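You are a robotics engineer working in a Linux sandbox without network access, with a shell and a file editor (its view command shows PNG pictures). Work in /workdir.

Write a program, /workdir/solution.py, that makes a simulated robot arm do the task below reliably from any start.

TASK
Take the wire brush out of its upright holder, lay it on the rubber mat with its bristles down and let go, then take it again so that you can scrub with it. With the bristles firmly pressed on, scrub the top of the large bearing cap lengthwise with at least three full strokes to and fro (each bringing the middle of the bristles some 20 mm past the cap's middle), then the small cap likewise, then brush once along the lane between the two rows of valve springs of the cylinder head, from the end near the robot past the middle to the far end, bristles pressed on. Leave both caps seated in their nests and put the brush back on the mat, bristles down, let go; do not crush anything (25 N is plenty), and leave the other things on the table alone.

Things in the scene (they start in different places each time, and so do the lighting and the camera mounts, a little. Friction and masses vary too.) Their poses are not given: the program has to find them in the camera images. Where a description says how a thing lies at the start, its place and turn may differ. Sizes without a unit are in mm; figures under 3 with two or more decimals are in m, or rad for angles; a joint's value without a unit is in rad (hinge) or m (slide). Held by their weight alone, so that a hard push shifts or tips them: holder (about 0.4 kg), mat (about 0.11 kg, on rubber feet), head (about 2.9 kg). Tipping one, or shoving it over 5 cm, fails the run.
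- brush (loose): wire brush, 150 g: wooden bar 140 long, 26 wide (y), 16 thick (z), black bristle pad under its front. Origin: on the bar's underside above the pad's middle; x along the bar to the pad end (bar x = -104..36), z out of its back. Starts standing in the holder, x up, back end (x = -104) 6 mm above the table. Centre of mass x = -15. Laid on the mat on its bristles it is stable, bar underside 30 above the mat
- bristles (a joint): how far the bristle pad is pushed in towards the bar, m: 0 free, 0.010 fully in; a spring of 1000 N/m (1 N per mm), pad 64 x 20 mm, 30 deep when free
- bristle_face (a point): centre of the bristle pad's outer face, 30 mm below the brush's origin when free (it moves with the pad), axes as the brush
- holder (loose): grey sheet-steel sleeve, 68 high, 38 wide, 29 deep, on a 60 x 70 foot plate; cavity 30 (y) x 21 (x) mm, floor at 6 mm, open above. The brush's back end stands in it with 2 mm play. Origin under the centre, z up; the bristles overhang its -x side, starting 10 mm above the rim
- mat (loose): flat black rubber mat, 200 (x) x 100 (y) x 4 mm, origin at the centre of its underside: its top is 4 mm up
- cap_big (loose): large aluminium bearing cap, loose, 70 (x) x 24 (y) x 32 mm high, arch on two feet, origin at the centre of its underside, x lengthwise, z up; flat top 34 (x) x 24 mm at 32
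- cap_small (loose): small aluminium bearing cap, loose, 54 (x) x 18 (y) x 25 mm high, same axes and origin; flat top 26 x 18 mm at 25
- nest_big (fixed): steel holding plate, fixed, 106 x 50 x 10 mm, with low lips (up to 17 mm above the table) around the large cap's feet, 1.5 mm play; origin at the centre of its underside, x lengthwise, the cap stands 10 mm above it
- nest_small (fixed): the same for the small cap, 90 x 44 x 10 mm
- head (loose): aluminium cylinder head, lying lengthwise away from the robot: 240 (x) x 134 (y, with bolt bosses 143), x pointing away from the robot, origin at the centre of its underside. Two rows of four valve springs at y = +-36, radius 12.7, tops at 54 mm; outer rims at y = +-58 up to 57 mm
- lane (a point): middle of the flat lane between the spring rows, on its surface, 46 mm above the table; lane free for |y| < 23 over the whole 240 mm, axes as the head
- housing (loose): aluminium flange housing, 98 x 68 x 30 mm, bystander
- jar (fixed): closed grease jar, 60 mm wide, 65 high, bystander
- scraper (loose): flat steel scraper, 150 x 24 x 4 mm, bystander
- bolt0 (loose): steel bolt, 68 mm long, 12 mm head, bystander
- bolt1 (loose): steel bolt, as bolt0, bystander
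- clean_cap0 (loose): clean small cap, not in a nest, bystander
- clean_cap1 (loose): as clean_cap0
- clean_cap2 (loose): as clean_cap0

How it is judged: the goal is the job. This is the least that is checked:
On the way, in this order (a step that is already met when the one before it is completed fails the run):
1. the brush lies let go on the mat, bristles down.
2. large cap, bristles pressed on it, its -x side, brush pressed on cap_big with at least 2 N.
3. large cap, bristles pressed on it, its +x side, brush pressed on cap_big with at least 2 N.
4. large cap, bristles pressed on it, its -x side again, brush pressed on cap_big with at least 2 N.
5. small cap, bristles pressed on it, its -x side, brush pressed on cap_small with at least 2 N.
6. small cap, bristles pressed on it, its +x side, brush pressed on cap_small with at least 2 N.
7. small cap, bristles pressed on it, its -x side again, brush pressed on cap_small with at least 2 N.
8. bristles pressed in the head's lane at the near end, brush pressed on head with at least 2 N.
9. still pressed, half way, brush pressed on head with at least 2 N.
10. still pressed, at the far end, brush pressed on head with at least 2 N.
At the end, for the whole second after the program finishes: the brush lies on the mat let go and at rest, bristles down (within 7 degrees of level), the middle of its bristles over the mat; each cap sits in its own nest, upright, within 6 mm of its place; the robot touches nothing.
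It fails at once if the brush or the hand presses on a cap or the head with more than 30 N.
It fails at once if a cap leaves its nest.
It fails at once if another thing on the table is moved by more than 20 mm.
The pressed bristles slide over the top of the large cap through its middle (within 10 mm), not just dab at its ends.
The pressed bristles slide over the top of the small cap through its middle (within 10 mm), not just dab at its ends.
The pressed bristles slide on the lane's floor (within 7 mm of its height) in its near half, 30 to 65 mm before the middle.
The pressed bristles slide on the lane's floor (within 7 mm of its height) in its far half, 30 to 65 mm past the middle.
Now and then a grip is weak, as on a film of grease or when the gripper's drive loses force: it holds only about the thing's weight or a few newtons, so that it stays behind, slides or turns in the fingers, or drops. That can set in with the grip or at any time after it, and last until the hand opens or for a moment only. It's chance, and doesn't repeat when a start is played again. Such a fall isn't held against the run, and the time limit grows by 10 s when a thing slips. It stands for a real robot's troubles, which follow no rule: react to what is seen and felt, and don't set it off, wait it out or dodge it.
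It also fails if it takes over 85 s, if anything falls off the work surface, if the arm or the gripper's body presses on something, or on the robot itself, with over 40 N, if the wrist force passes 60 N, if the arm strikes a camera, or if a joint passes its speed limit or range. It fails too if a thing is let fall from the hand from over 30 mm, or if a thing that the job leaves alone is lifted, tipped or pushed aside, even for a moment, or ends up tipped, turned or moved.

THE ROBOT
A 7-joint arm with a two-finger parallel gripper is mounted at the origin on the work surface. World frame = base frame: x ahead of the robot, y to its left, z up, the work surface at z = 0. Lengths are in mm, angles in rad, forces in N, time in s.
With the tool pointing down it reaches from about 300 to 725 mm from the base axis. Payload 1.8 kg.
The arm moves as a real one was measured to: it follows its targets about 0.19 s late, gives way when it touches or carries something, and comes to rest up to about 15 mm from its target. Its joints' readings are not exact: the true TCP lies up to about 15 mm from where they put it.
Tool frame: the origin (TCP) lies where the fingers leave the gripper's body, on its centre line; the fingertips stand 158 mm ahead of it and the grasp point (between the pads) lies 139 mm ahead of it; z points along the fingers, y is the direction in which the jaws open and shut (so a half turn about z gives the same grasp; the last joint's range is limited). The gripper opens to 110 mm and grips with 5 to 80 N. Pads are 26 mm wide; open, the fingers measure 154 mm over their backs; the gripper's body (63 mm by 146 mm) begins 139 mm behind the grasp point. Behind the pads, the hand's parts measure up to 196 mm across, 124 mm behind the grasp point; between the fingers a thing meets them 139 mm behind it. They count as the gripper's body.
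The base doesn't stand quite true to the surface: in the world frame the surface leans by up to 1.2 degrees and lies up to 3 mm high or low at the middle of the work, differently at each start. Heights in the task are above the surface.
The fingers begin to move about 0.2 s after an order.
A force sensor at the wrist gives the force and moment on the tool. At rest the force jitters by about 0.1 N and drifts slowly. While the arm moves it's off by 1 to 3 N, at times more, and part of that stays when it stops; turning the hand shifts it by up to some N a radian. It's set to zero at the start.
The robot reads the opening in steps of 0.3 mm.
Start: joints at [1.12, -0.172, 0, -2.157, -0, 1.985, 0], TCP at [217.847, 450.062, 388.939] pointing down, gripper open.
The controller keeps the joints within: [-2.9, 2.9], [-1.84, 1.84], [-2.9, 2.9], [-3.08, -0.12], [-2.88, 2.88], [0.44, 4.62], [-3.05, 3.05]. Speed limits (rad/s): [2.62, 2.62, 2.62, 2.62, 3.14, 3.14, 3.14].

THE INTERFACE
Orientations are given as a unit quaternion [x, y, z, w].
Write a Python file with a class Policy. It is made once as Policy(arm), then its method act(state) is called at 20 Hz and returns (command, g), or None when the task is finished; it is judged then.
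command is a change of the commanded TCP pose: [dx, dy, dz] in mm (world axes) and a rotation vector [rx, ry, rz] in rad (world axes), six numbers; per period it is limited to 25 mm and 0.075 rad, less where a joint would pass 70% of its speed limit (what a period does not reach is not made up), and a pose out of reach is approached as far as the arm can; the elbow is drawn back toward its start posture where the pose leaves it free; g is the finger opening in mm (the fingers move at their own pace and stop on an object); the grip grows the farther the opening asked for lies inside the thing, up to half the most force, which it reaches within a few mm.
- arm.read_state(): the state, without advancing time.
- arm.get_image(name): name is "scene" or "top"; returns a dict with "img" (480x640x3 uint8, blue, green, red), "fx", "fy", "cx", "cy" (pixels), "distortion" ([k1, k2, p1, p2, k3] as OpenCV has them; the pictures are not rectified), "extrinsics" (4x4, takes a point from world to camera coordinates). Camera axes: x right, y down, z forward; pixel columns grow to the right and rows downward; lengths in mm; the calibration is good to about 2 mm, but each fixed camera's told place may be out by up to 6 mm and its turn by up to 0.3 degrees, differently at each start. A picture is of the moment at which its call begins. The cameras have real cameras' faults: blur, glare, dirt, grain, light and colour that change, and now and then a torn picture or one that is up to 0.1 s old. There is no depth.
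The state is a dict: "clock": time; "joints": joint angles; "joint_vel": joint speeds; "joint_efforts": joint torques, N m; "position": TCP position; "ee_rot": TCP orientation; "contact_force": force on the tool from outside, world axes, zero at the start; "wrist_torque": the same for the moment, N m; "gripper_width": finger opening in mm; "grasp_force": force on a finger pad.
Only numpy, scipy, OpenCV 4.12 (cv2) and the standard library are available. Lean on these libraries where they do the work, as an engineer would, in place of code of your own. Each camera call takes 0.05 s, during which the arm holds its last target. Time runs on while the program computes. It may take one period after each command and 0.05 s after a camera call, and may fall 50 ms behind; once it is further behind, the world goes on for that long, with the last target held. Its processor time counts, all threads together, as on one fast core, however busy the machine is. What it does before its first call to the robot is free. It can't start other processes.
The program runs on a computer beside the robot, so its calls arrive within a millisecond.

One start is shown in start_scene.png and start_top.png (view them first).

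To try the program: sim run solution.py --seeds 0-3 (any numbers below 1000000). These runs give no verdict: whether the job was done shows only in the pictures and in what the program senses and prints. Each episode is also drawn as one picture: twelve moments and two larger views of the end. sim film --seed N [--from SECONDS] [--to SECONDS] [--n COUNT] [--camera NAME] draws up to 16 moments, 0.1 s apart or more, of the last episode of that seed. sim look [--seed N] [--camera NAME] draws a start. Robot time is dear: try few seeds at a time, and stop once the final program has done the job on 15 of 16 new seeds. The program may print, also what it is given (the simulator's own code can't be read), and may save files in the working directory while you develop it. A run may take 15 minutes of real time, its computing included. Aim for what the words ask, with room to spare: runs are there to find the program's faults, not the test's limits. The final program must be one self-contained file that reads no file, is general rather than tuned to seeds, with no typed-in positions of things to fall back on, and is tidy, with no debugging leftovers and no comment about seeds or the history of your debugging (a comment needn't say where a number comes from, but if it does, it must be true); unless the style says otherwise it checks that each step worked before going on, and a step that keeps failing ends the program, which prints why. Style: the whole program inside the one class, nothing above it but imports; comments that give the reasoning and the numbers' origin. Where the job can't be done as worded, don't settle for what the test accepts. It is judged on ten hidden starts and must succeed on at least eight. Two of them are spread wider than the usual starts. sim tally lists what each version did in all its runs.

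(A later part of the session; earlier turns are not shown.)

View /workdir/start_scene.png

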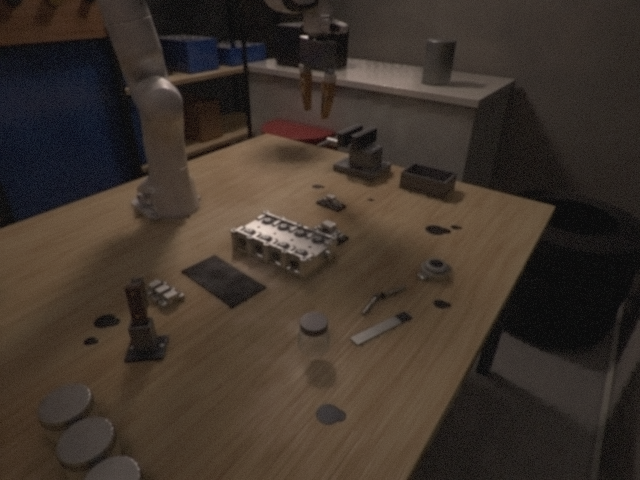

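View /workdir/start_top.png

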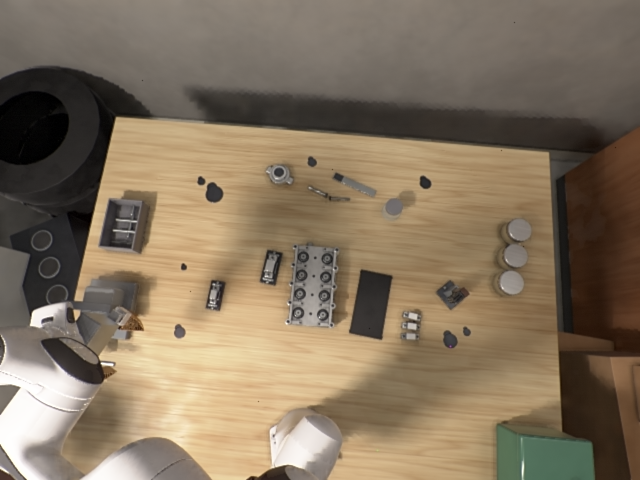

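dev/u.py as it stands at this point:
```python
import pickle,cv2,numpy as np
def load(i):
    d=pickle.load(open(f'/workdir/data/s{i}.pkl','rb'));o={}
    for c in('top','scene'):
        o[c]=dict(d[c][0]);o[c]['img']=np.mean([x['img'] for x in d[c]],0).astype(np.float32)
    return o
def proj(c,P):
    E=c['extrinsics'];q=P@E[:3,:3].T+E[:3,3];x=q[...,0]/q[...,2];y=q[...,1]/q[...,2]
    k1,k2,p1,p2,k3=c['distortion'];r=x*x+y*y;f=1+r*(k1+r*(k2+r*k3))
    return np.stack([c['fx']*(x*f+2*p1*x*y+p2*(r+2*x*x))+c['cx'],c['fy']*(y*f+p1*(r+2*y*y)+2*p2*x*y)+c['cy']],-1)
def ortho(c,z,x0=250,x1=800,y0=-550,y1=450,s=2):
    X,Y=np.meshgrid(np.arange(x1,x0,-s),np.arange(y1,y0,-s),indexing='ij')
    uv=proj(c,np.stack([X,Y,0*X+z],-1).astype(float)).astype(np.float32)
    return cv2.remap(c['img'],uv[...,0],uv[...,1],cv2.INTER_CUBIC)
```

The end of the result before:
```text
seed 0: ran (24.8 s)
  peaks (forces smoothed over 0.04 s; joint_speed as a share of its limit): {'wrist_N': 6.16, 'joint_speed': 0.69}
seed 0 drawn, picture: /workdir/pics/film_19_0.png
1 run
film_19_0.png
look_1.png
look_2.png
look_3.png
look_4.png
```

```bash
cd /workdir/dev; cat > kin.py <<'E'
import numpy as np
DH=[(0,333,0),(0,0,-90),(0,316,90),(82.5,0,90),(-82.5,384,-90),(0,0,90),(88,0,90)]
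def frames(q):
    T=np.eye(4);o=[]
    for (a,d,al),t in zip(DH,q):
        al=np.radians(al);ca,sa,c,s=np.cos(al),np.sin(al),np.cos(t),np.sin(t)
        T=T@np.array([[c,-s,0,a],[s*ca,c*ca,-sa,-d*sa],[s*sa,c*sa,ca,d*ca],[0,0,0,1]]);o.append(T)
    return o
E
python3 -c "
from u import *;from kin import *
from scipy.spatial.transform import Rotation as Ro
np.set_printoptions(precision=2,suppress=True,linewidth=200)
log,shots=pickle.load(open('../data/ex1.pkl','rb'))
for st,_ in shots[::4]:
    T=np.eye(4);T[:3,:3]=Ro.from_quat(st['ee_rot']).as_matrix();T[:3,3]=st['position']
    print(np.linalg.inv(frames(st['joints'])[-1])@T)
for l in log[::3]:
    print('%.2f'%l['clock'],l['cp'],l['position']-l['cp'],np.degrees((Ro.from_quat(l['ee_rot'])*Ro.from_quat(l['cR']).inv()).as_rotvec()),l['contact_force'],l['wrist_torque'],l['gripper_width'])
ims=[]
for st,im in shots:
    print(st['joints'])
    R=Ro.from_quat(st['ee_rot']).as_matrix();row=[]
    for c in ('top','scene'):
        C=im[c][0];m=np.mean([x['img'] for x in im[c]],0)
        if c=='scene': m=255*(m/255)**.6
        u=proj(C,st['position']+R[:,2]*80).astype(int);u=np.clip(u,70,[570,410])
        m=cv2.resize(m[u[1]-70:u[1]+70,u[0]-70:u[0]+70],None,fx=3,fy=3,interpolation=cv2.INTER_CUBIC)
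        w=st['gripper_width']/2
        for P in ([0,0,0],[0,w,158],[0,-w,158]):
            v=(proj(C,st['position']+R@np.array(P,float))-u+70+.5)*3-.5;cv2.circle(m,tuple(v.round().astype(int)),2,(0,255,0),-1)
        row.append(m)
    ims.append(np.hstack(row))
del ims[1]
cv2.imwrite('a.png',np.vstack([np.hstack(ims[i:i+2]) for i in range(0,8,2)]).clip(0,255).astype(np.uint8))
"
```

View /workdir/dev/a.png

View /workdir/pics/film_19_0.png

```text
[[  1.   -0.   -0.   -0. ]
 [  0.    1.   -0.   -0. ]
 [  0.    0.    1.  190.5]
 [  0.    0.    0.    1. ]]
[[  1.   -0.   -0.   -0. ]
 [  0.    1.   -0.   -0. ]
 [  0.    0.    1.  190.5]
 [  0.    0.    0.    1. ]]
[[  1.   -0.    0.    0. ]
 [  0.    1.   -0.   -0. ]
 [ -0.    0.    1.  190.5]
 [  0.    0.    0.    1. ]]
0.00 [217.89 450.15 388.69] [0. 0. 0.] [0. 0. 0.] [0. 0. 0.] [-0. -0. -0.] 110.432
0.15 [222.09 448.23 386.47] [-4.2   1.92  2.22] [-0.    0.    1.03] [-0.06  0.09  0.01] [0. 0. 0.] 110.432
0.30 [233.81 442.85 380.27] [-14.08   6.25   7.77] [-0.06  0.05  3.53] [-0.98  0.39  0.45] [0.06 0.08 0.  ] 84.592
0.45 [251.73 434.64 370.79] [-23.19   9.16  13.31] [-0.36  0.32  5.72] [-0.43  0.39  0.92] [0.04 0.08 0.01] 51.952
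0.60 [274.51 424.2  358.74] [-28.94  11.35  17.28] [-0.39  0.53  7.36] [-1.09  0.09  0.2 ] [0.04 0.04 0.  ] 50.048
0.75 [300.82 412.14 344.81] [-32.63  12.86  19.5 ] [-0.3   0.68  8.55] [-1.49 -0.78  0.93] [ 0.04 -0.01  0.  ] 50.048
0.90 [329.35 399.06 329.71] [-35.21  13.59  20.74] [-0.21  0.77  9.35] [-0.29 -0.71 -0.27] [ 0.03 -0.04  0.  ] 50.048
1.05 [358.77 385.57 314.15] [-36.61  13.47  21.39] [-0.15  0.76  9.76] [ 0.62 -0.04  0.31] [ 0.02 -0.05  0.  ] 50.048
1.20 [387.74 372.29 298.82] [-37.09  11.79  20.6 ] [-0.16  0.63  9.81] [ 2.07  0.68 -0.37] [ 0.02 -0.09 -0.  ] 50.048
1.35 [414.94 359.82 284.43] [-37.28   8.05  17.98] [-0.32  0.47  9.5 ] [ 0.71  0.08 -1.73] [-0.01 -0.08 -0.01] 50.048
1.50 [439.05 348.77 271.67] [-35.34   4.38  15.79] [-0.62  0.25  8.81] [ 1.86 -0.14 -0.28] [-0.   -0.1  -0.01] 50.048
1.65 [458.73 339.75 261.26] [-30.98   1.56  13.55] [-0.8   0.13  7.65] [ 2.04 -0.55  0.84] [-0.01 -0.12 -0.01] 50.048
1.80 [472.66 333.36 253.88] [-24.55  -1.1    9.99] [-0.84  0.16  6.02] [ 1.36 -1.06 -0.43] [-0.01 -0.14 -0.01] 50.048
1.95 [479.52 330.22 250.26] [-15.97  -4.2    4.92] [-0.91  0.21  3.95] [ 3.08 -1.59 -0.62] [-0.01 -0.16 -0.02] 50.048
2.10 [480. 330. 250.] [-7.03 -7.22 -0.26] [-1.03  0.25  1.93] [ 1.95 -1.71 -0.02] [-0.01 -0.16 -0.01] 50.048
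2.25 [480. 330. 250.] [-3.62 -7.63 -1.87] [-1.11  0.23  1.21] [ 1.78 -1.53 -0.12] [-0.   -0.13 -0.02] 50.048
2.40 [480. 330. 250.] [-3.53 -6.23 -1.37] [-1.    0.19  1.03] [ 1.49 -1.45 -0.32] [ 0.02 -0.09 -0.01] 50.048
2.55 [480. 330. 250.] [-3.81 -5.19 -1.12] [-0.89  0.21  0.97] [ 1.6  -1.63 -0.2 ] [ 0.02 -0.1  -0.01] 50.048
2.70 [480. 330. 250.] [-3.87 -5.04 -1.21] [-0.82  0.27  0.91] [ 1.78 -1.44 -0.26] [ 0.01 -0.1  -0.02] 50.048
2.85 [480. 330. 250.] [-3.81 -5.11 -1.32] [-0.75  0.33  0.87] [ 1.66 -1.82 -0.22] [ 0.   -0.11 -0.02] 50.048
3.00 [480. 330. 250.] [-3.82 -5.03 -1.38] [-0.67  0.39  0.83] [ 1.75 -2.03 -0.12] [ 0.   -0.12 -0.02] 50.048
3.35 [480.   330.   247.84] [-3.88 -4.85  0.71] [-0.58  0.45  0.78] [ 1.89 -1.79 -0.03] [-0.02 -0.12 -0.02] 50.048
3.50 [480.   330.   243.52] [-4.01 -4.68  4.64] [-0.55  0.51  0.77] [ 1.86 -1.47 -0.05] [-0.01 -0.11 -0.02] 50.048
3.65 [480.   330.   240.28] [-3.68 -4.35  5.51] [-0.53  0.54  0.76] [ 1.49 -1.63 -0.15] [-0.   -0.11 -0.02] 50.048
3.80 [480. 330. 240.] [-3.2  -4.01  1.98] [-0.55  0.6   0.74] [ 1.87 -1.75 -0.03] [-0.   -0.12 -0.02] 50.048
3.95 [480. 330. 240.] [-3.05 -3.84 -0.33] [-0.55  0.67  0.72] [ 1.67 -1.43 -0.29] [-0.   -0.12 -0.01] 50.048
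4.10 [480. 330. 240.] [-3.05 -3.7  -0.6 ] [-0.49  0.7   0.69] [ 1.62 -1.65 -0.  ] [ 0.   -0.12 -0.02] 50.048
4.25 [480. 330. 240.] [-3.07 -3.6  -0.64] [-0.43  0.73  0.67] [ 1.74 -1.51  0.09] [-0.   -0.13 -0.02] 50.048
4.40 [480. 330. 240.] [-3.12 -3.5  -0.69] [-0.38  0.77  0.65] [ 1.48 -1.46 -0.01] [-0.01 -0.13 -0.02] 50.048
4.55 [480. 330. 240.] [-3.17 -3.42 -0.74] [-0.34  0.8   0.62] [ 1.82 -1.4   0.01] [-0.01 -0.13 -0.01] 50.048
4.70 [480. 330. 240.] [-3.21 -3.34 -0.77] [-0.29  0.83  0.6 ] [ 1.57 -1.5   0.06] [-0.01 -0.12 -0.02] 50.048
5.05 [481.08 331.08 240.  ] [-4.32 -4.36 -0.82] [-0.24  0.87  0.58] [ 1.55 -1.66  0.04] [-0.02 -0.13 -0.02] 50.048
5.20 [483.24 333.24 240.  ] [-6.57 -6.23 -0.79] [-0.2   0.87  0.57] [ 1.48 -1.87 -0.35] [-0.04 -0.12 -0.02] 50.048
5.35 [484.86 334.86 240.  ] [-7.6  -6.72 -0.28] [-0.11  0.81  0.56] [ 1.71 -1.5   0.29] [-0.03 -0.12 -0.02] 50.048
5.50 [485. 335. 240.] [-6.28 -5.14  0.05] [-0.01  0.72  0.55] [ 1.42 -1.83 -0.15] [-0.02 -0.13 -0.02] 50.048
5.65 [485. 335. 240.] [-5.39 -4.24 -0.29] [0.03 0.71 0.54] [ 1.47 -1.53  0.09] [-0.02 -0.13 -0.02] 50.048
5.80 [485. 335. 240.] [-5.12 -4.08 -0.65] [0.05 0.74 0.52] [ 1.7  -1.64 -0.23] [-0.03 -0.13 -0.02] 50.048
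5.95 [485. 335. 240.] [-5.05 -4.05 -0.69] [0.08 0.76 0.51] [ 1.84 -1.74 -0.07] [-0.03 -0.13 -0.02] 50.048
6.10 [485. 335. 240.] [-5.04 -3.98 -0.65] [0.11 0.78 0.49] [ 1.73 -1.45  0.06] [-0.03 -0.13 -0.02] 50.048
6.25 [485. 335. 240.] [-5.08 -3.9  -0.65] [0.14 0.79 0.48] [ 1.61 -1.63 -0.06] [-0.03 -0.13 -0.03] 50.048
6.40 [485. 335. 240.] [-5.11 -3.85 -0.66] [0.16 0.81 0.47] [ 1.67 -1.73 -0.21] [-0.03 -0.13 -0.02] 50.048
6.75 [488.95 326.8  241.22] [-8.96  4.22 -1.88] [0.2  0.83 0.44] [ 1.67 -1.32  0.11] [-0.   -0.11 -0.02] 50.048
6.90 [499.04 305.84 244.32] [-16.44  21.35  -5.  ] [ 0.19  0.83 -0.  ] [ 0.67 -0.73  0.94] [ 0.09 -0.05 -0.02] 50.048
7.05 [512.64 277.59 248.5 ] [-20.79  35.53  -9.16] [ 0.12  0.77 -0.75] [ 1.08 -1.07  0.53] [ 0.12 -0.04 -0.02] 50.048
7.20 [527.12 247.52 252.96] [-19.3   39.42 -12.77] [ 0.06  0.6  -1.04] [ 1.11 -1.01  0.02] [ 0.04 -0.11 -0.01] 50.048
7.35 [539.84 221.09 256.88] [-14.32  33.53 -13.44] [ 0.04  0.2  -1.2 ] [ 2.84 -1.87  0.71] [-0.06 -0.14 -0.02] 50.048
7.50 [548.18 203.78 259.44] [ -7.92  21.14 -11.58] [ 0.06 -0.24 -1.27] [ 1.93 -2.07  0.4 ] [-0.13 -0.15 -0.02] 50.048
7.65 [550. 200. 260.] [-0.59  4.49 -8.62] [ 0.03 -0.4  -1.26] [ 1.67 -3.02 -0.01] [-0.19 -0.16 -0.01] 50.048
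7.80 [550. 200. 260.] [ 2.51 -2.47 -7.22] [ 0.04 -0.42 -1.21] [ 2.3  -1.89  0.06] [-0.13 -0.13 -0.02] 50.048
7.95 [550. 200. 260.] [ 2.06 -1.38 -7.23] [ 0.05 -0.39 -1.07] [ 1.78 -1.41  0.02] [-0.04 -0.08 -0.03] 50.048
8.10 [550. 200. 260.] [ 1.44  0.24 -7.28] [ 0.08 -0.37 -0.9 ] [ 1.98 -1.28  0.21] [-0.02 -0.09 -0.03] 50.048
8.25 [550. 200. 260.] [ 1.15  1.03 -7.3 ] [ 0.11 -0.35 -0.83] [ 1.81 -1.76  0.23] [-0.03 -0.08 -0.02] 50.048
8.40 [550. 200. 260.] [ 1.11  1.13 -7.35] [ 0.15 -0.33 -0.82] [ 1.77 -1.81  0.12] [-0.04 -0.08 -0.02] 50.048
8.55 [550. 200. 260.] [ 1.15  1.   -7.4 ] [ 0.2  -0.31 -0.84] [ 1.67 -1.69  0.01] [-0.05 -0.08 -0.03] 50.048
8.90 [550.98 196.06 260.  ] [ 0.15  4.94 -7.48] [ 0.28 -0.27 -0.85] [ 1.62 -1.63 -0.01] [-0.04 -0.09 -0.02] 50.048
9.05 [555.61 177.58 260.  ] [-3.72 21.36 -7.48] [ 0.29 -0.27 -0.95] [ 0.96 -1.24  0.11] [ 0.06 -0.04 -0.03] 40.800000000000004
9.20 [562.96 148.15 260.  ] [-6.82 38.56 -7.48] [ 0.28 -0.28 -0.95] [ 1.51 -1.03 -0.39] [ 0.11 -0.04 -0.02] 26.656
9.35 [571.88 112.47 260.  ] [-7.43 47.35 -7.4 ] [ 0.17 -0.32 -0.99] [ 2.13 -0.71 -0.18] [ 0.08 -0.08 -0.03] 26.112
9.50 [581.19  75.23 260.  ] [-7.33 46.7  -7.17] [-0.07 -0.4  -1.07] [ 1.19 -1.25  0.26] [-0.01 -0.11 -0.02] 26.112
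9.65 [589.72  41.12 260.  ] [-8.44 40.06 -6.6 ] [-0.32 -0.48 -1.12] [ 2.94 -2.89  0.19] [-0.08 -0.09 -0.02] 26.112
9.80 [596.3   14.81 260.  ] [-9.67 29.44 -4.2 ] [-0.52 -0.59 -1.09] [ 1.76 -1.97  0.25] [-0.11 -0.08 -0.02] 26.112
9.95 [599.75   1.01 260.  ] [-8.83 14.63 -1.31] [-0.67 -0.7  -1.03] [ 1.42 -2.08 -0.17] [-0.16 -0.07 -0.03] 26.112
10.10 [600.   0. 260.] [-5.67 -0.9  -0.51] [-0.76 -0.72 -0.97] [ 2.3  -2.58  0.26] [-0.17 -0.08 -0.02] 26.112
10.25 [600.   0. 260.] [-4.09 -4.46 -1.34] [-0.81 -0.67 -0.91] [ 1.44 -2.01  0.17] [-0.09 -0.07 -0.02] 26.112
10.40 [600.   0. 260.] [-3.63 -1.78 -2.09] [-0.76 -0.62 -0.66] [ 1.52 -1.3   0.12] [-0.01 -0.07 -0.02] 26.112
10.55 [600.   0. 260.] [-3.52  0.09 -2.2 ] [-0.67 -0.61 -0.49] [ 1.88 -1.4   0.05] [-0.   -0.06 -0.02] 26.112
10.70 [600.   0. 260.] [-3.41  0.05 -2.15] [-0.57 -0.61 -0.51] [ 1.98 -1.63  0.16] [-0.03 -0.07 -0.02] 26.112
10.85 [600.   0. 260.] [-3.34 -0.34 -2.16] [-0.48 -0.61 -0.56] [ 1.64 -1.67 -0.01] [-0.04 -0.07 -0.02] 26.112
11.00 [600.   0. 260.] [-3.3  -0.32 -2.21] [-0.39 -0.61 -0.57] [ 1.93 -1.61 -0.2 ] [-0.04 -0.07 -0.02] 26.112
11.35 [596.64  -5.6  259.44] [ 0.1   5.4  -1.72] [-0.28 -0.6  -0.57] [ 1.57 -1.48 -0.04] [-0.02 -0.06 -0.02] 26.112
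11.50 [587.52 -20.8  257.92] [ 9.12 17.6  -0.27] [-0.26 -0.57 -0.75] [ 1.69 -0.85 -1.02] [ 0.06 -0.07 -0.02] 26.112
11.65 [574.08 -43.2  255.68] [20.58 28.15 -0.12] [-0.27 -0.29 -0.86] [ 2.67 -0.81  1.23] [ 0.06 -0.16 -0.02] 26.112
11.80 [557.76 -70.4  252.96] [28.25 33.97 -2.7 ] [-0.21  0.57 -0.94] [ 1.99 -0.97  0.11] [ 0.03 -0.18 -0.02] 26.112
11.95 [ 540. -100.  250.] [31.75 35.13 -3.51] [-0.12  1.15 -1.06] [ 3.61 -2.04 -0.75] [-0.02 -0.17 -0.03] 26.112
12.10 [ 522.24 -129.6   247.04] [32.13 33.35 -2.76] [-0.02  1.27 -1.18] [ 1.96 -1.62 -0.73] [-0.07 -0.15 -0.02] 26.112
12.25 [ 505.92 -156.8   244.32] [29.6  29.66 -2.12] [ 0.12  1.27 -1.27] [ 1.85 -0.72 -0.06] [-0.09 -0.12 -0.02] 26.112
12.40 [ 492.48 -179.2   242.08] [24.83 23.98 -2.18] [ 0.27  1.24 -1.32] [ 0.56 -1.43 -0.85] [-0.13 -0.1  -0.02] 26.112
12.55 [ 483.36 -194.4   240.56] [18.36 15.97 -2.81] [ 0.39  1.18 -1.34] [ 1.25 -1.28  0.61] [-0.15 -0.08 -0.02] 26.112
12.70 [ 480. -200.  240.] [10.49  5.4  -3.8 ] [ 0.49  1.12 -1.34] [ 1.16 -3.02 -0.07] [-0.18 -0.06 -0.02] 26.112
12.85 [ 480. -200.  240.] [ 4.92 -1.97 -4.47] [ 0.56  1.07 -1.32] [ 1.18 -2.15  0.07] [-0.16 -0.07 -0.02] 26.112
13.00 [ 480. -200.  240.] [ 4.07 -2.31 -4.43] [ 0.57  1.02 -1.24] [ 1.85 -2.05  0.  ] [-0.11 -0.11 -0.03] 26.112
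13.15 [ 480. -200.  240.] [ 4.78 -0.58 -4.37] [ 0.61  0.98 -1.04] [ 2.14 -1.72  0.01] [-0.08 -0.13 -0.02] 26.112
13.30 [ 480. -200.  240.] [ 5.08  0.08 -4.42] [ 0.65  0.96 -0.97] [ 1.79 -1.84 -0.25] [-0.09 -0.11 -0.02] 26.112
13.45 [ 480. -200.  240.] [ 5.01 -0.12 -4.49] [ 0.69  0.95 -1.  ] [ 1.52 -1.6   0.12] [-0.1  -0.12 -0.02] 26.112
13.60 [ 480. -200.  240.] [ 4.95 -0.28 -4.52] [ 0.73  0.93 -1.03] [ 1.51 -1.76 -0.01] [-0.1  -0.11 -0.02] 26.112
13.95 [ 480.26 -200.33  240.22] [ 4.73  0.14 -4.74] [ 0.79  0.86 -1.  ] [ 1.52 -1.62  0.02] [-0.1  -0.11 -0.02] 26.112
14.10 [ 483.92 -205.04  243.36] [ 1.03  4.72 -7.85] [ 0.68  0.2  -0.5 ] [ 1.55 -1.43  0.33] [-0.08 -0.11 -0.02] 26.112
14.25 [ 491.36 -214.61  249.74] [ -6.44  12.29 -13.39] [ 0.39 -1.21  0.38] [ 1.66 -1.37 -0.59] [-0.06 -0.11 -0.02] 63.647999999999996
14.40 [ 501.88 -228.12  258.75] [-15.35  19.55 -15.37] [ 0.16 -2.68  1.38] [ 1.67 -1.94 -0.74] [-0.06 -0.07 -0.03] 69.632
14.55 [ 514.75 -244.68  269.79] [-22.43  24.83 -13.81] [ 0.12 -3.76  2.36] [ 1.67 -1.24 -0.33] [-0.08 -0.12 -0.02] 69.904
14.70 [ 529.28 -263.36  282.24] [-26.93  28.55 -12.85] [ 0.08 -4.5   2.91] [ 1.56 -1.4  -0.53] [-0.12 -0.21 -0.03] 69.904
14.85 [ 544.75 -283.26  295.5 ] [-29.58  31.35 -13.15] [ 0.06 -4.92  3.2 ] [ 0.92 -1.49 -0.84] [-0.16 -0.31 -0.02] 69.904
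15.00 [ 560.47 -303.46  308.97] [-30.87  32.94 -13.49] [ 0.08 -5.08  3.31] [ 1.15 -2.2  -0.77] [-0.2  -0.42 -0.02] 69.904
15.15 [ 575.7  -323.05  322.03] [-31.15  32.98 -12.99] [ 0.13 -5.02  3.27] [ 0.78 -1.03 -0.54] [-0.25 -0.53 -0.02] 69.904
15.30 [ 589.76 -341.12  334.08] [-31.58  31.74 -12.53] [ 0.31 -4.45  3.07] [ 1.97 -2.29  0.15] [-0.38 -0.8  -0.02] 69.904
15.45 [ 601.93 -356.76  344.51] [-39.69  32.61 -26.01] [ 1.72 -1.53  2.56] [ 2.63 -1.5   1.61] [-0.42 -0.86 -0.02] 69.904
15.60 [ 611.5  -369.06  352.71] [-51.8   34.13 -59.53] [4.19 3.17 1.99] [ 2.71 -3.2   0.2 ] [-0.56 -1.08 -0.  ] 69.904
15.75 [ 617.76 -377.11  358.08] [-61.49  34.39 -99.37] [6.56 7.8  1.4 ] [ 0.74 -2.15 -5.62] [-0.62 -1.2   0.01] 69.904
15.90 [ 620. -380.  360.] [-47.13  25.27 -94.06] [4.5  5.35 1.5 ] [ 1.92 -2.56 -7.5 ] [-0.74 -1.45  0.03] 69.904
16.05 [ 620. -380.  360.] [-29.27  20.69 -36.33] [ 0.59 -0.5   1.93] [ 2.93 -3.84  2.38] [-0.49 -1.03  0.01] 69.904
16.20 [ 620. -380.  360.] [-25.71  23.72  -3.84] [-0.74 -3.02  2.02] [ 1.68 -2.28  1.36] [-0.33 -0.83 -0.03] 69.904
16.35 [ 620. -380.  360.] [-25.54  23.59  -4.05] [-0.61 -3.13  1.92] [ 1.66 -2.52 -0.09] [-0.38 -0.89 -0.01] 69.904
16.50 [ 620. -380.  360.] [-25.98  22.19 -12.  ] [-0.27 -2.6   1.82] [ 1.75 -2.15 -1.11] [-0.41 -0.94 -0.02] 69.904
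16.65 [ 620. -380.  360.] [-25.93  21.59 -15.68] [-0.16 -2.39  1.79] [ 1.53 -2.17 -1.08] [-0.41 -0.94 -0.01] 69.904
16.80 [ 620. -380.  360.] [-25.57  21.64 -15.06] [-0.22 -2.5   1.82] [ 1.69 -1.97 -0.69] [-0.39 -0.92 -0.02] 69.904
17.15 [ 619.63 -379.67  359.89] [-24.85  21.3  -13.72] [-0.3  -2.57  1.8 ] [ 1.43 -2.41 -0.87] [-0.41 -0.91 -0.02] 69.904
17.30 [ 614.4  -374.96  358.32] [-18.54  15.57 -13.53] [-0.38 -1.59  1.34] [ 0.57 -1.8  -0.3 ] [-0.33 -0.81 -0.02] 69.904
17.45 [ 603.77 -365.39  355.13] [ -2.37   1.62 -14.29] [-0.87 -1.23  0.55] [ 0.92 -2.39 -3.98] [-0.35 -0.81 -0.01] 69.904
17.60 [ 588.75 -351.88  350.62] [ 22.77 -15.79  14.1 ] [-2.91 -3.86 -0.4 ] [ 2.11 -1.94 -4.64] [-0.3  -0.67 -0.  ] 69.904
17.75 [ 570.36 -335.32  345.11] [ 49.35 -30.13  76.4 ] [-5.98 -8.59 -1.5 ] [ 2.18 -2.99 -0.39] [-0.12 -0.32 -0.02] 69.904
17.90 [ 549.6  -316.64  338.88] [ 70.61 -40.95 146.01] [ -8.87 -13.37  -2.29] [ 2.52 -0.76  1.7 ] [ 0.09  0.05 -0.02] 69.904
18.05 [ 527.49 -296.74  332.25] [ 86.4  -50.93 201.62] [-11.22 -16.84  -2.67] [ 1.   -2.27  3.2 ] [ 0.22  0.38 -0.02] 69.904
18.20 [ 505.05 -276.54  325.51] [ 99.27 -58.98 236.72] [-12.7  -18.87  -2.83] [ 1.12 -3.53  1.76] [ 0.28  0.64 -0.04] 69.904
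18.35 [ 483.28 -256.95  318.98] [108.96 -63.28 252.1 ] [-12.86 -19.8   -2.77] [ 2.32 -2.04  3.61] [ 0.33  0.8  -0.04] 69.904
18.50 [ 463.2  -238.88  312.96] [112.91 -63.9  247.88] [-12.11 -19.46  -2.53] [ 1.36 -2.32  2.78] [ 0.32  0.89 -0.03] 69.904
18.65 [ 445.82 -223.24  307.75] [109.33 -59.49 221.55] [-10.5  -17.59  -2.12] [ 1.39 -1.32  2.05] [ 0.27  0.92 -0.04] 69.904
18.80 [ 432.15 -210.94  303.64] [ 95.44 -47.91 170.49] [ -8.03 -13.93  -1.55] [2.28 0.19 4.31] [ 0.19  0.84 -0.04] 69.904
18.95 [ 423.21 -202.89  300.96] [ 64.49 -28.05  94.86] [-4.71 -8.2  -0.88] [ 3.32 -0.25  1.8 ] [ 0.06  0.69 -0.04] 69.904
19.10 [ 420. -200.  300.] [12.57 -0.02  7.7 ] [-1.21 -1.37 -0.08] [-1.2  -1.12 -4.17] [0.24 1.4  0.05] 69.904
19.25 [ 420. -200.  300.] [-19.11  16.33 -28.82] [-0.37  0.73  0.38] [-1.62 -0.57 -2.27] [0.11 1.14 0.02] 69.904
19.40 [ 420. -200.  300.] [-23.65  18.79 -24.28] [-0.64 -0.1   0.42] [ 1.21 -1.8  -0.39] [-0.01  0.77 -0.02] 69.904
19.55 [ 420. -200.  300.] [-22.87  18.06 -15.88] [-1.   -1.15  0.35] [ 1.64 -1.61  0.83] [-0.02  0.74 -0.02] 69.904
19.70 [ 420. -200.  300.] [-22.74  17.87 -13.79] [-1.05 -1.43  0.33] [ 1.75 -1.41  0.81] [-0.02  0.76 -0.02] 69.904
19.85 [ 420. -200.  300.] [-23.05  18.12 -14.29] [-0.99 -1.39  0.34] [ 1.47 -1.55  0.7 ] [-0.01  0.78 -0.03] 69.904
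20.00 [ 420. -200.  300.] [-23.23  18.3  -14.61] [-0.95 -1.37  0.34] [ 1.74 -1.41  0.91] [-0.01  0.77 -0.03] 69.904
20.35 [ 419.96 -200.    299.82] [-23.18  18.37 -14.47] [-0.89 -1.32  0.34] [ 1.7  -1.4   0.93] [-0.01  0.77 -0.02] 69.904
20.50 [ 419.44 -200.    297.2 ] [-22.72  18.43 -11.98] [-0.85 -0.41  0.34] [ 1.81 -1.52  0.91] [-0.01  0.77 -0.02] 69.904
20.65 [ 418.38 -200.    291.88] [-21.87  18.39  -7.67] [-0.82  0.81  0.34] [ 2.02 -1.7   1.01] [-0.02  0.78 -0.03] 69.904
20.80 [ 416.88 -200.    284.38] [-21.26  18.57  -3.29] [-0.74  1.62  0.33] [ 1.54 -1.89  1.34] [-0.03  0.85 -0.03] 69.904
20.95 [ 415.04 -200.    275.18] [-21.4   19.21   0.64] [-0.57  2.07  0.33] [ 1.13 -1.86  1.47] [-0.03  0.95 -0.02] 69.904
21.10 [ 412.96 -200.    264.8 ] [-21.56  19.62   3.84] [-0.36  2.16  0.33] [ 2.01 -1.4   1.64] [-0.02  1.08 -0.02] 69.904
21.25 [ 410.75 -200.    253.75] [-21.19  18.61   6.15] [-0.41  2.23  0.22] [ 1.91 -1.36  1.78] [ 0.02  1.2  -0.01] 69.904
21.40 [ 408.5  -200.    242.52] [-19.62  15.     8.49] [-1.51  3.53 -0.11] [ 1.18 -0.47  0.61] [ 0.06  1.4  -0.01] 69.904
21.55 [ 406.33 -200.    231.64] [-16.31   8.89  15.75] [-3.32  4.61 -0.95] [ 0.57 -0.83  2.1 ] [ 0.06  1.32 -0.05] 69.904
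21.70 [ 404.32 -200.    221.6 ] [-15.99   4.02  18.45] [-4.13  5.14 -1.7 ] [ 1.27 -2.05  2.29] [ 0.06  1.38 -0.07] 69.904
21.85 [ 402.58 -200.    212.91] [-19.79   4.31  12.92] [-3.72  5.36 -1.51] [ 2.16 -1.93  2.7 ] [ 0.08  1.58 -0.07] 69.904
22.00 [ 401.22 -200.    206.07] [-23.23   8.18   6.5 ] [-2.91  4.88 -0.94] [ 0.57 -1.21  2.08] [ 0.07  1.7  -0.04] 69.904
22.15 [ 400.32 -200.    201.6 ] [-24.64  12.12   1.95] [-2.13  3.71 -0.45] [ 0.84 -1.38  1.04] [ 0.05  1.75 -0.02] 69.904
22.30 [ 400. -200.  200.] [-25.1   14.64  -1.93] [-1.45  2.11 -0.19] [ 0.99 -1.06  1.54] [ 0.01  1.8  -0.03] 69.904
22.45 [ 400. -200.  200.] [-25.02  16.12  -4.29] [-0.85  0.82 -0.09] [ 0.85 -1.26  1.66] [ 0.    1.83 -0.02] 69.904
22.60 [ 400. -200.  200.] [-24.38  16.9   -4.09] [-0.52  0.24 -0.05] [ 0.53 -1.49  2.  ] [-0.01  1.82 -0.03] 69.904
22.75 [ 400. -200.  200.] [-24.05  17.18  -3.69] [-0.45  0.08 -0.04] [ 1.   -1.56  1.76] [-0.02  1.82 -0.03] 69.904
22.90 [ 400. -200.  200.] [-24.    17.22  -3.65] [-0.47  0.07 -0.03] [ 0.95 -1.67  1.78] [-0.02  1.83 -0.03] 69.904
23.05 [ 400. -200.  200.] [-23.99  17.24  -3.64] [-0.47  0.07 -0.03] [ 0.88 -1.61  1.94] [-0.01  1.83 -0.04] 69.904
23.20 [ 400. -200.  200.] [-23.99  17.23  -3.64] [-0.47  0.07 -0.03] [ 0.9  -1.61  1.86] [-0.02  1.82 -0.04] 69.904
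[ 0.74  0.21 -0.14 -2.07  0.03  2.26  0.56]
[ 0.68  0.22 -0.08 -2.07  0.03  2.28  0.57]
[ 0.65  0.23 -0.05 -2.05  0.03  2.28  0.57]
[ 0.44  0.22 -0.09 -2.04  0.03  2.27  0.35]
[ 0.12  0.24 -0.12 -2.    0.03  2.25 -0.01]
[-0.24  0.09 -0.15 -2.27  0.03  2.33 -0.39]
[-0.48  0.98 -0.12 -0.51  0.01  1.1  -0.25]
[-0.37 -0.36 -0.06 -2.74  0.29  2.71 -0.69]
[ 1.01 -1.06 -1.62 -2.96  0.41  3.83 -1.49]
```

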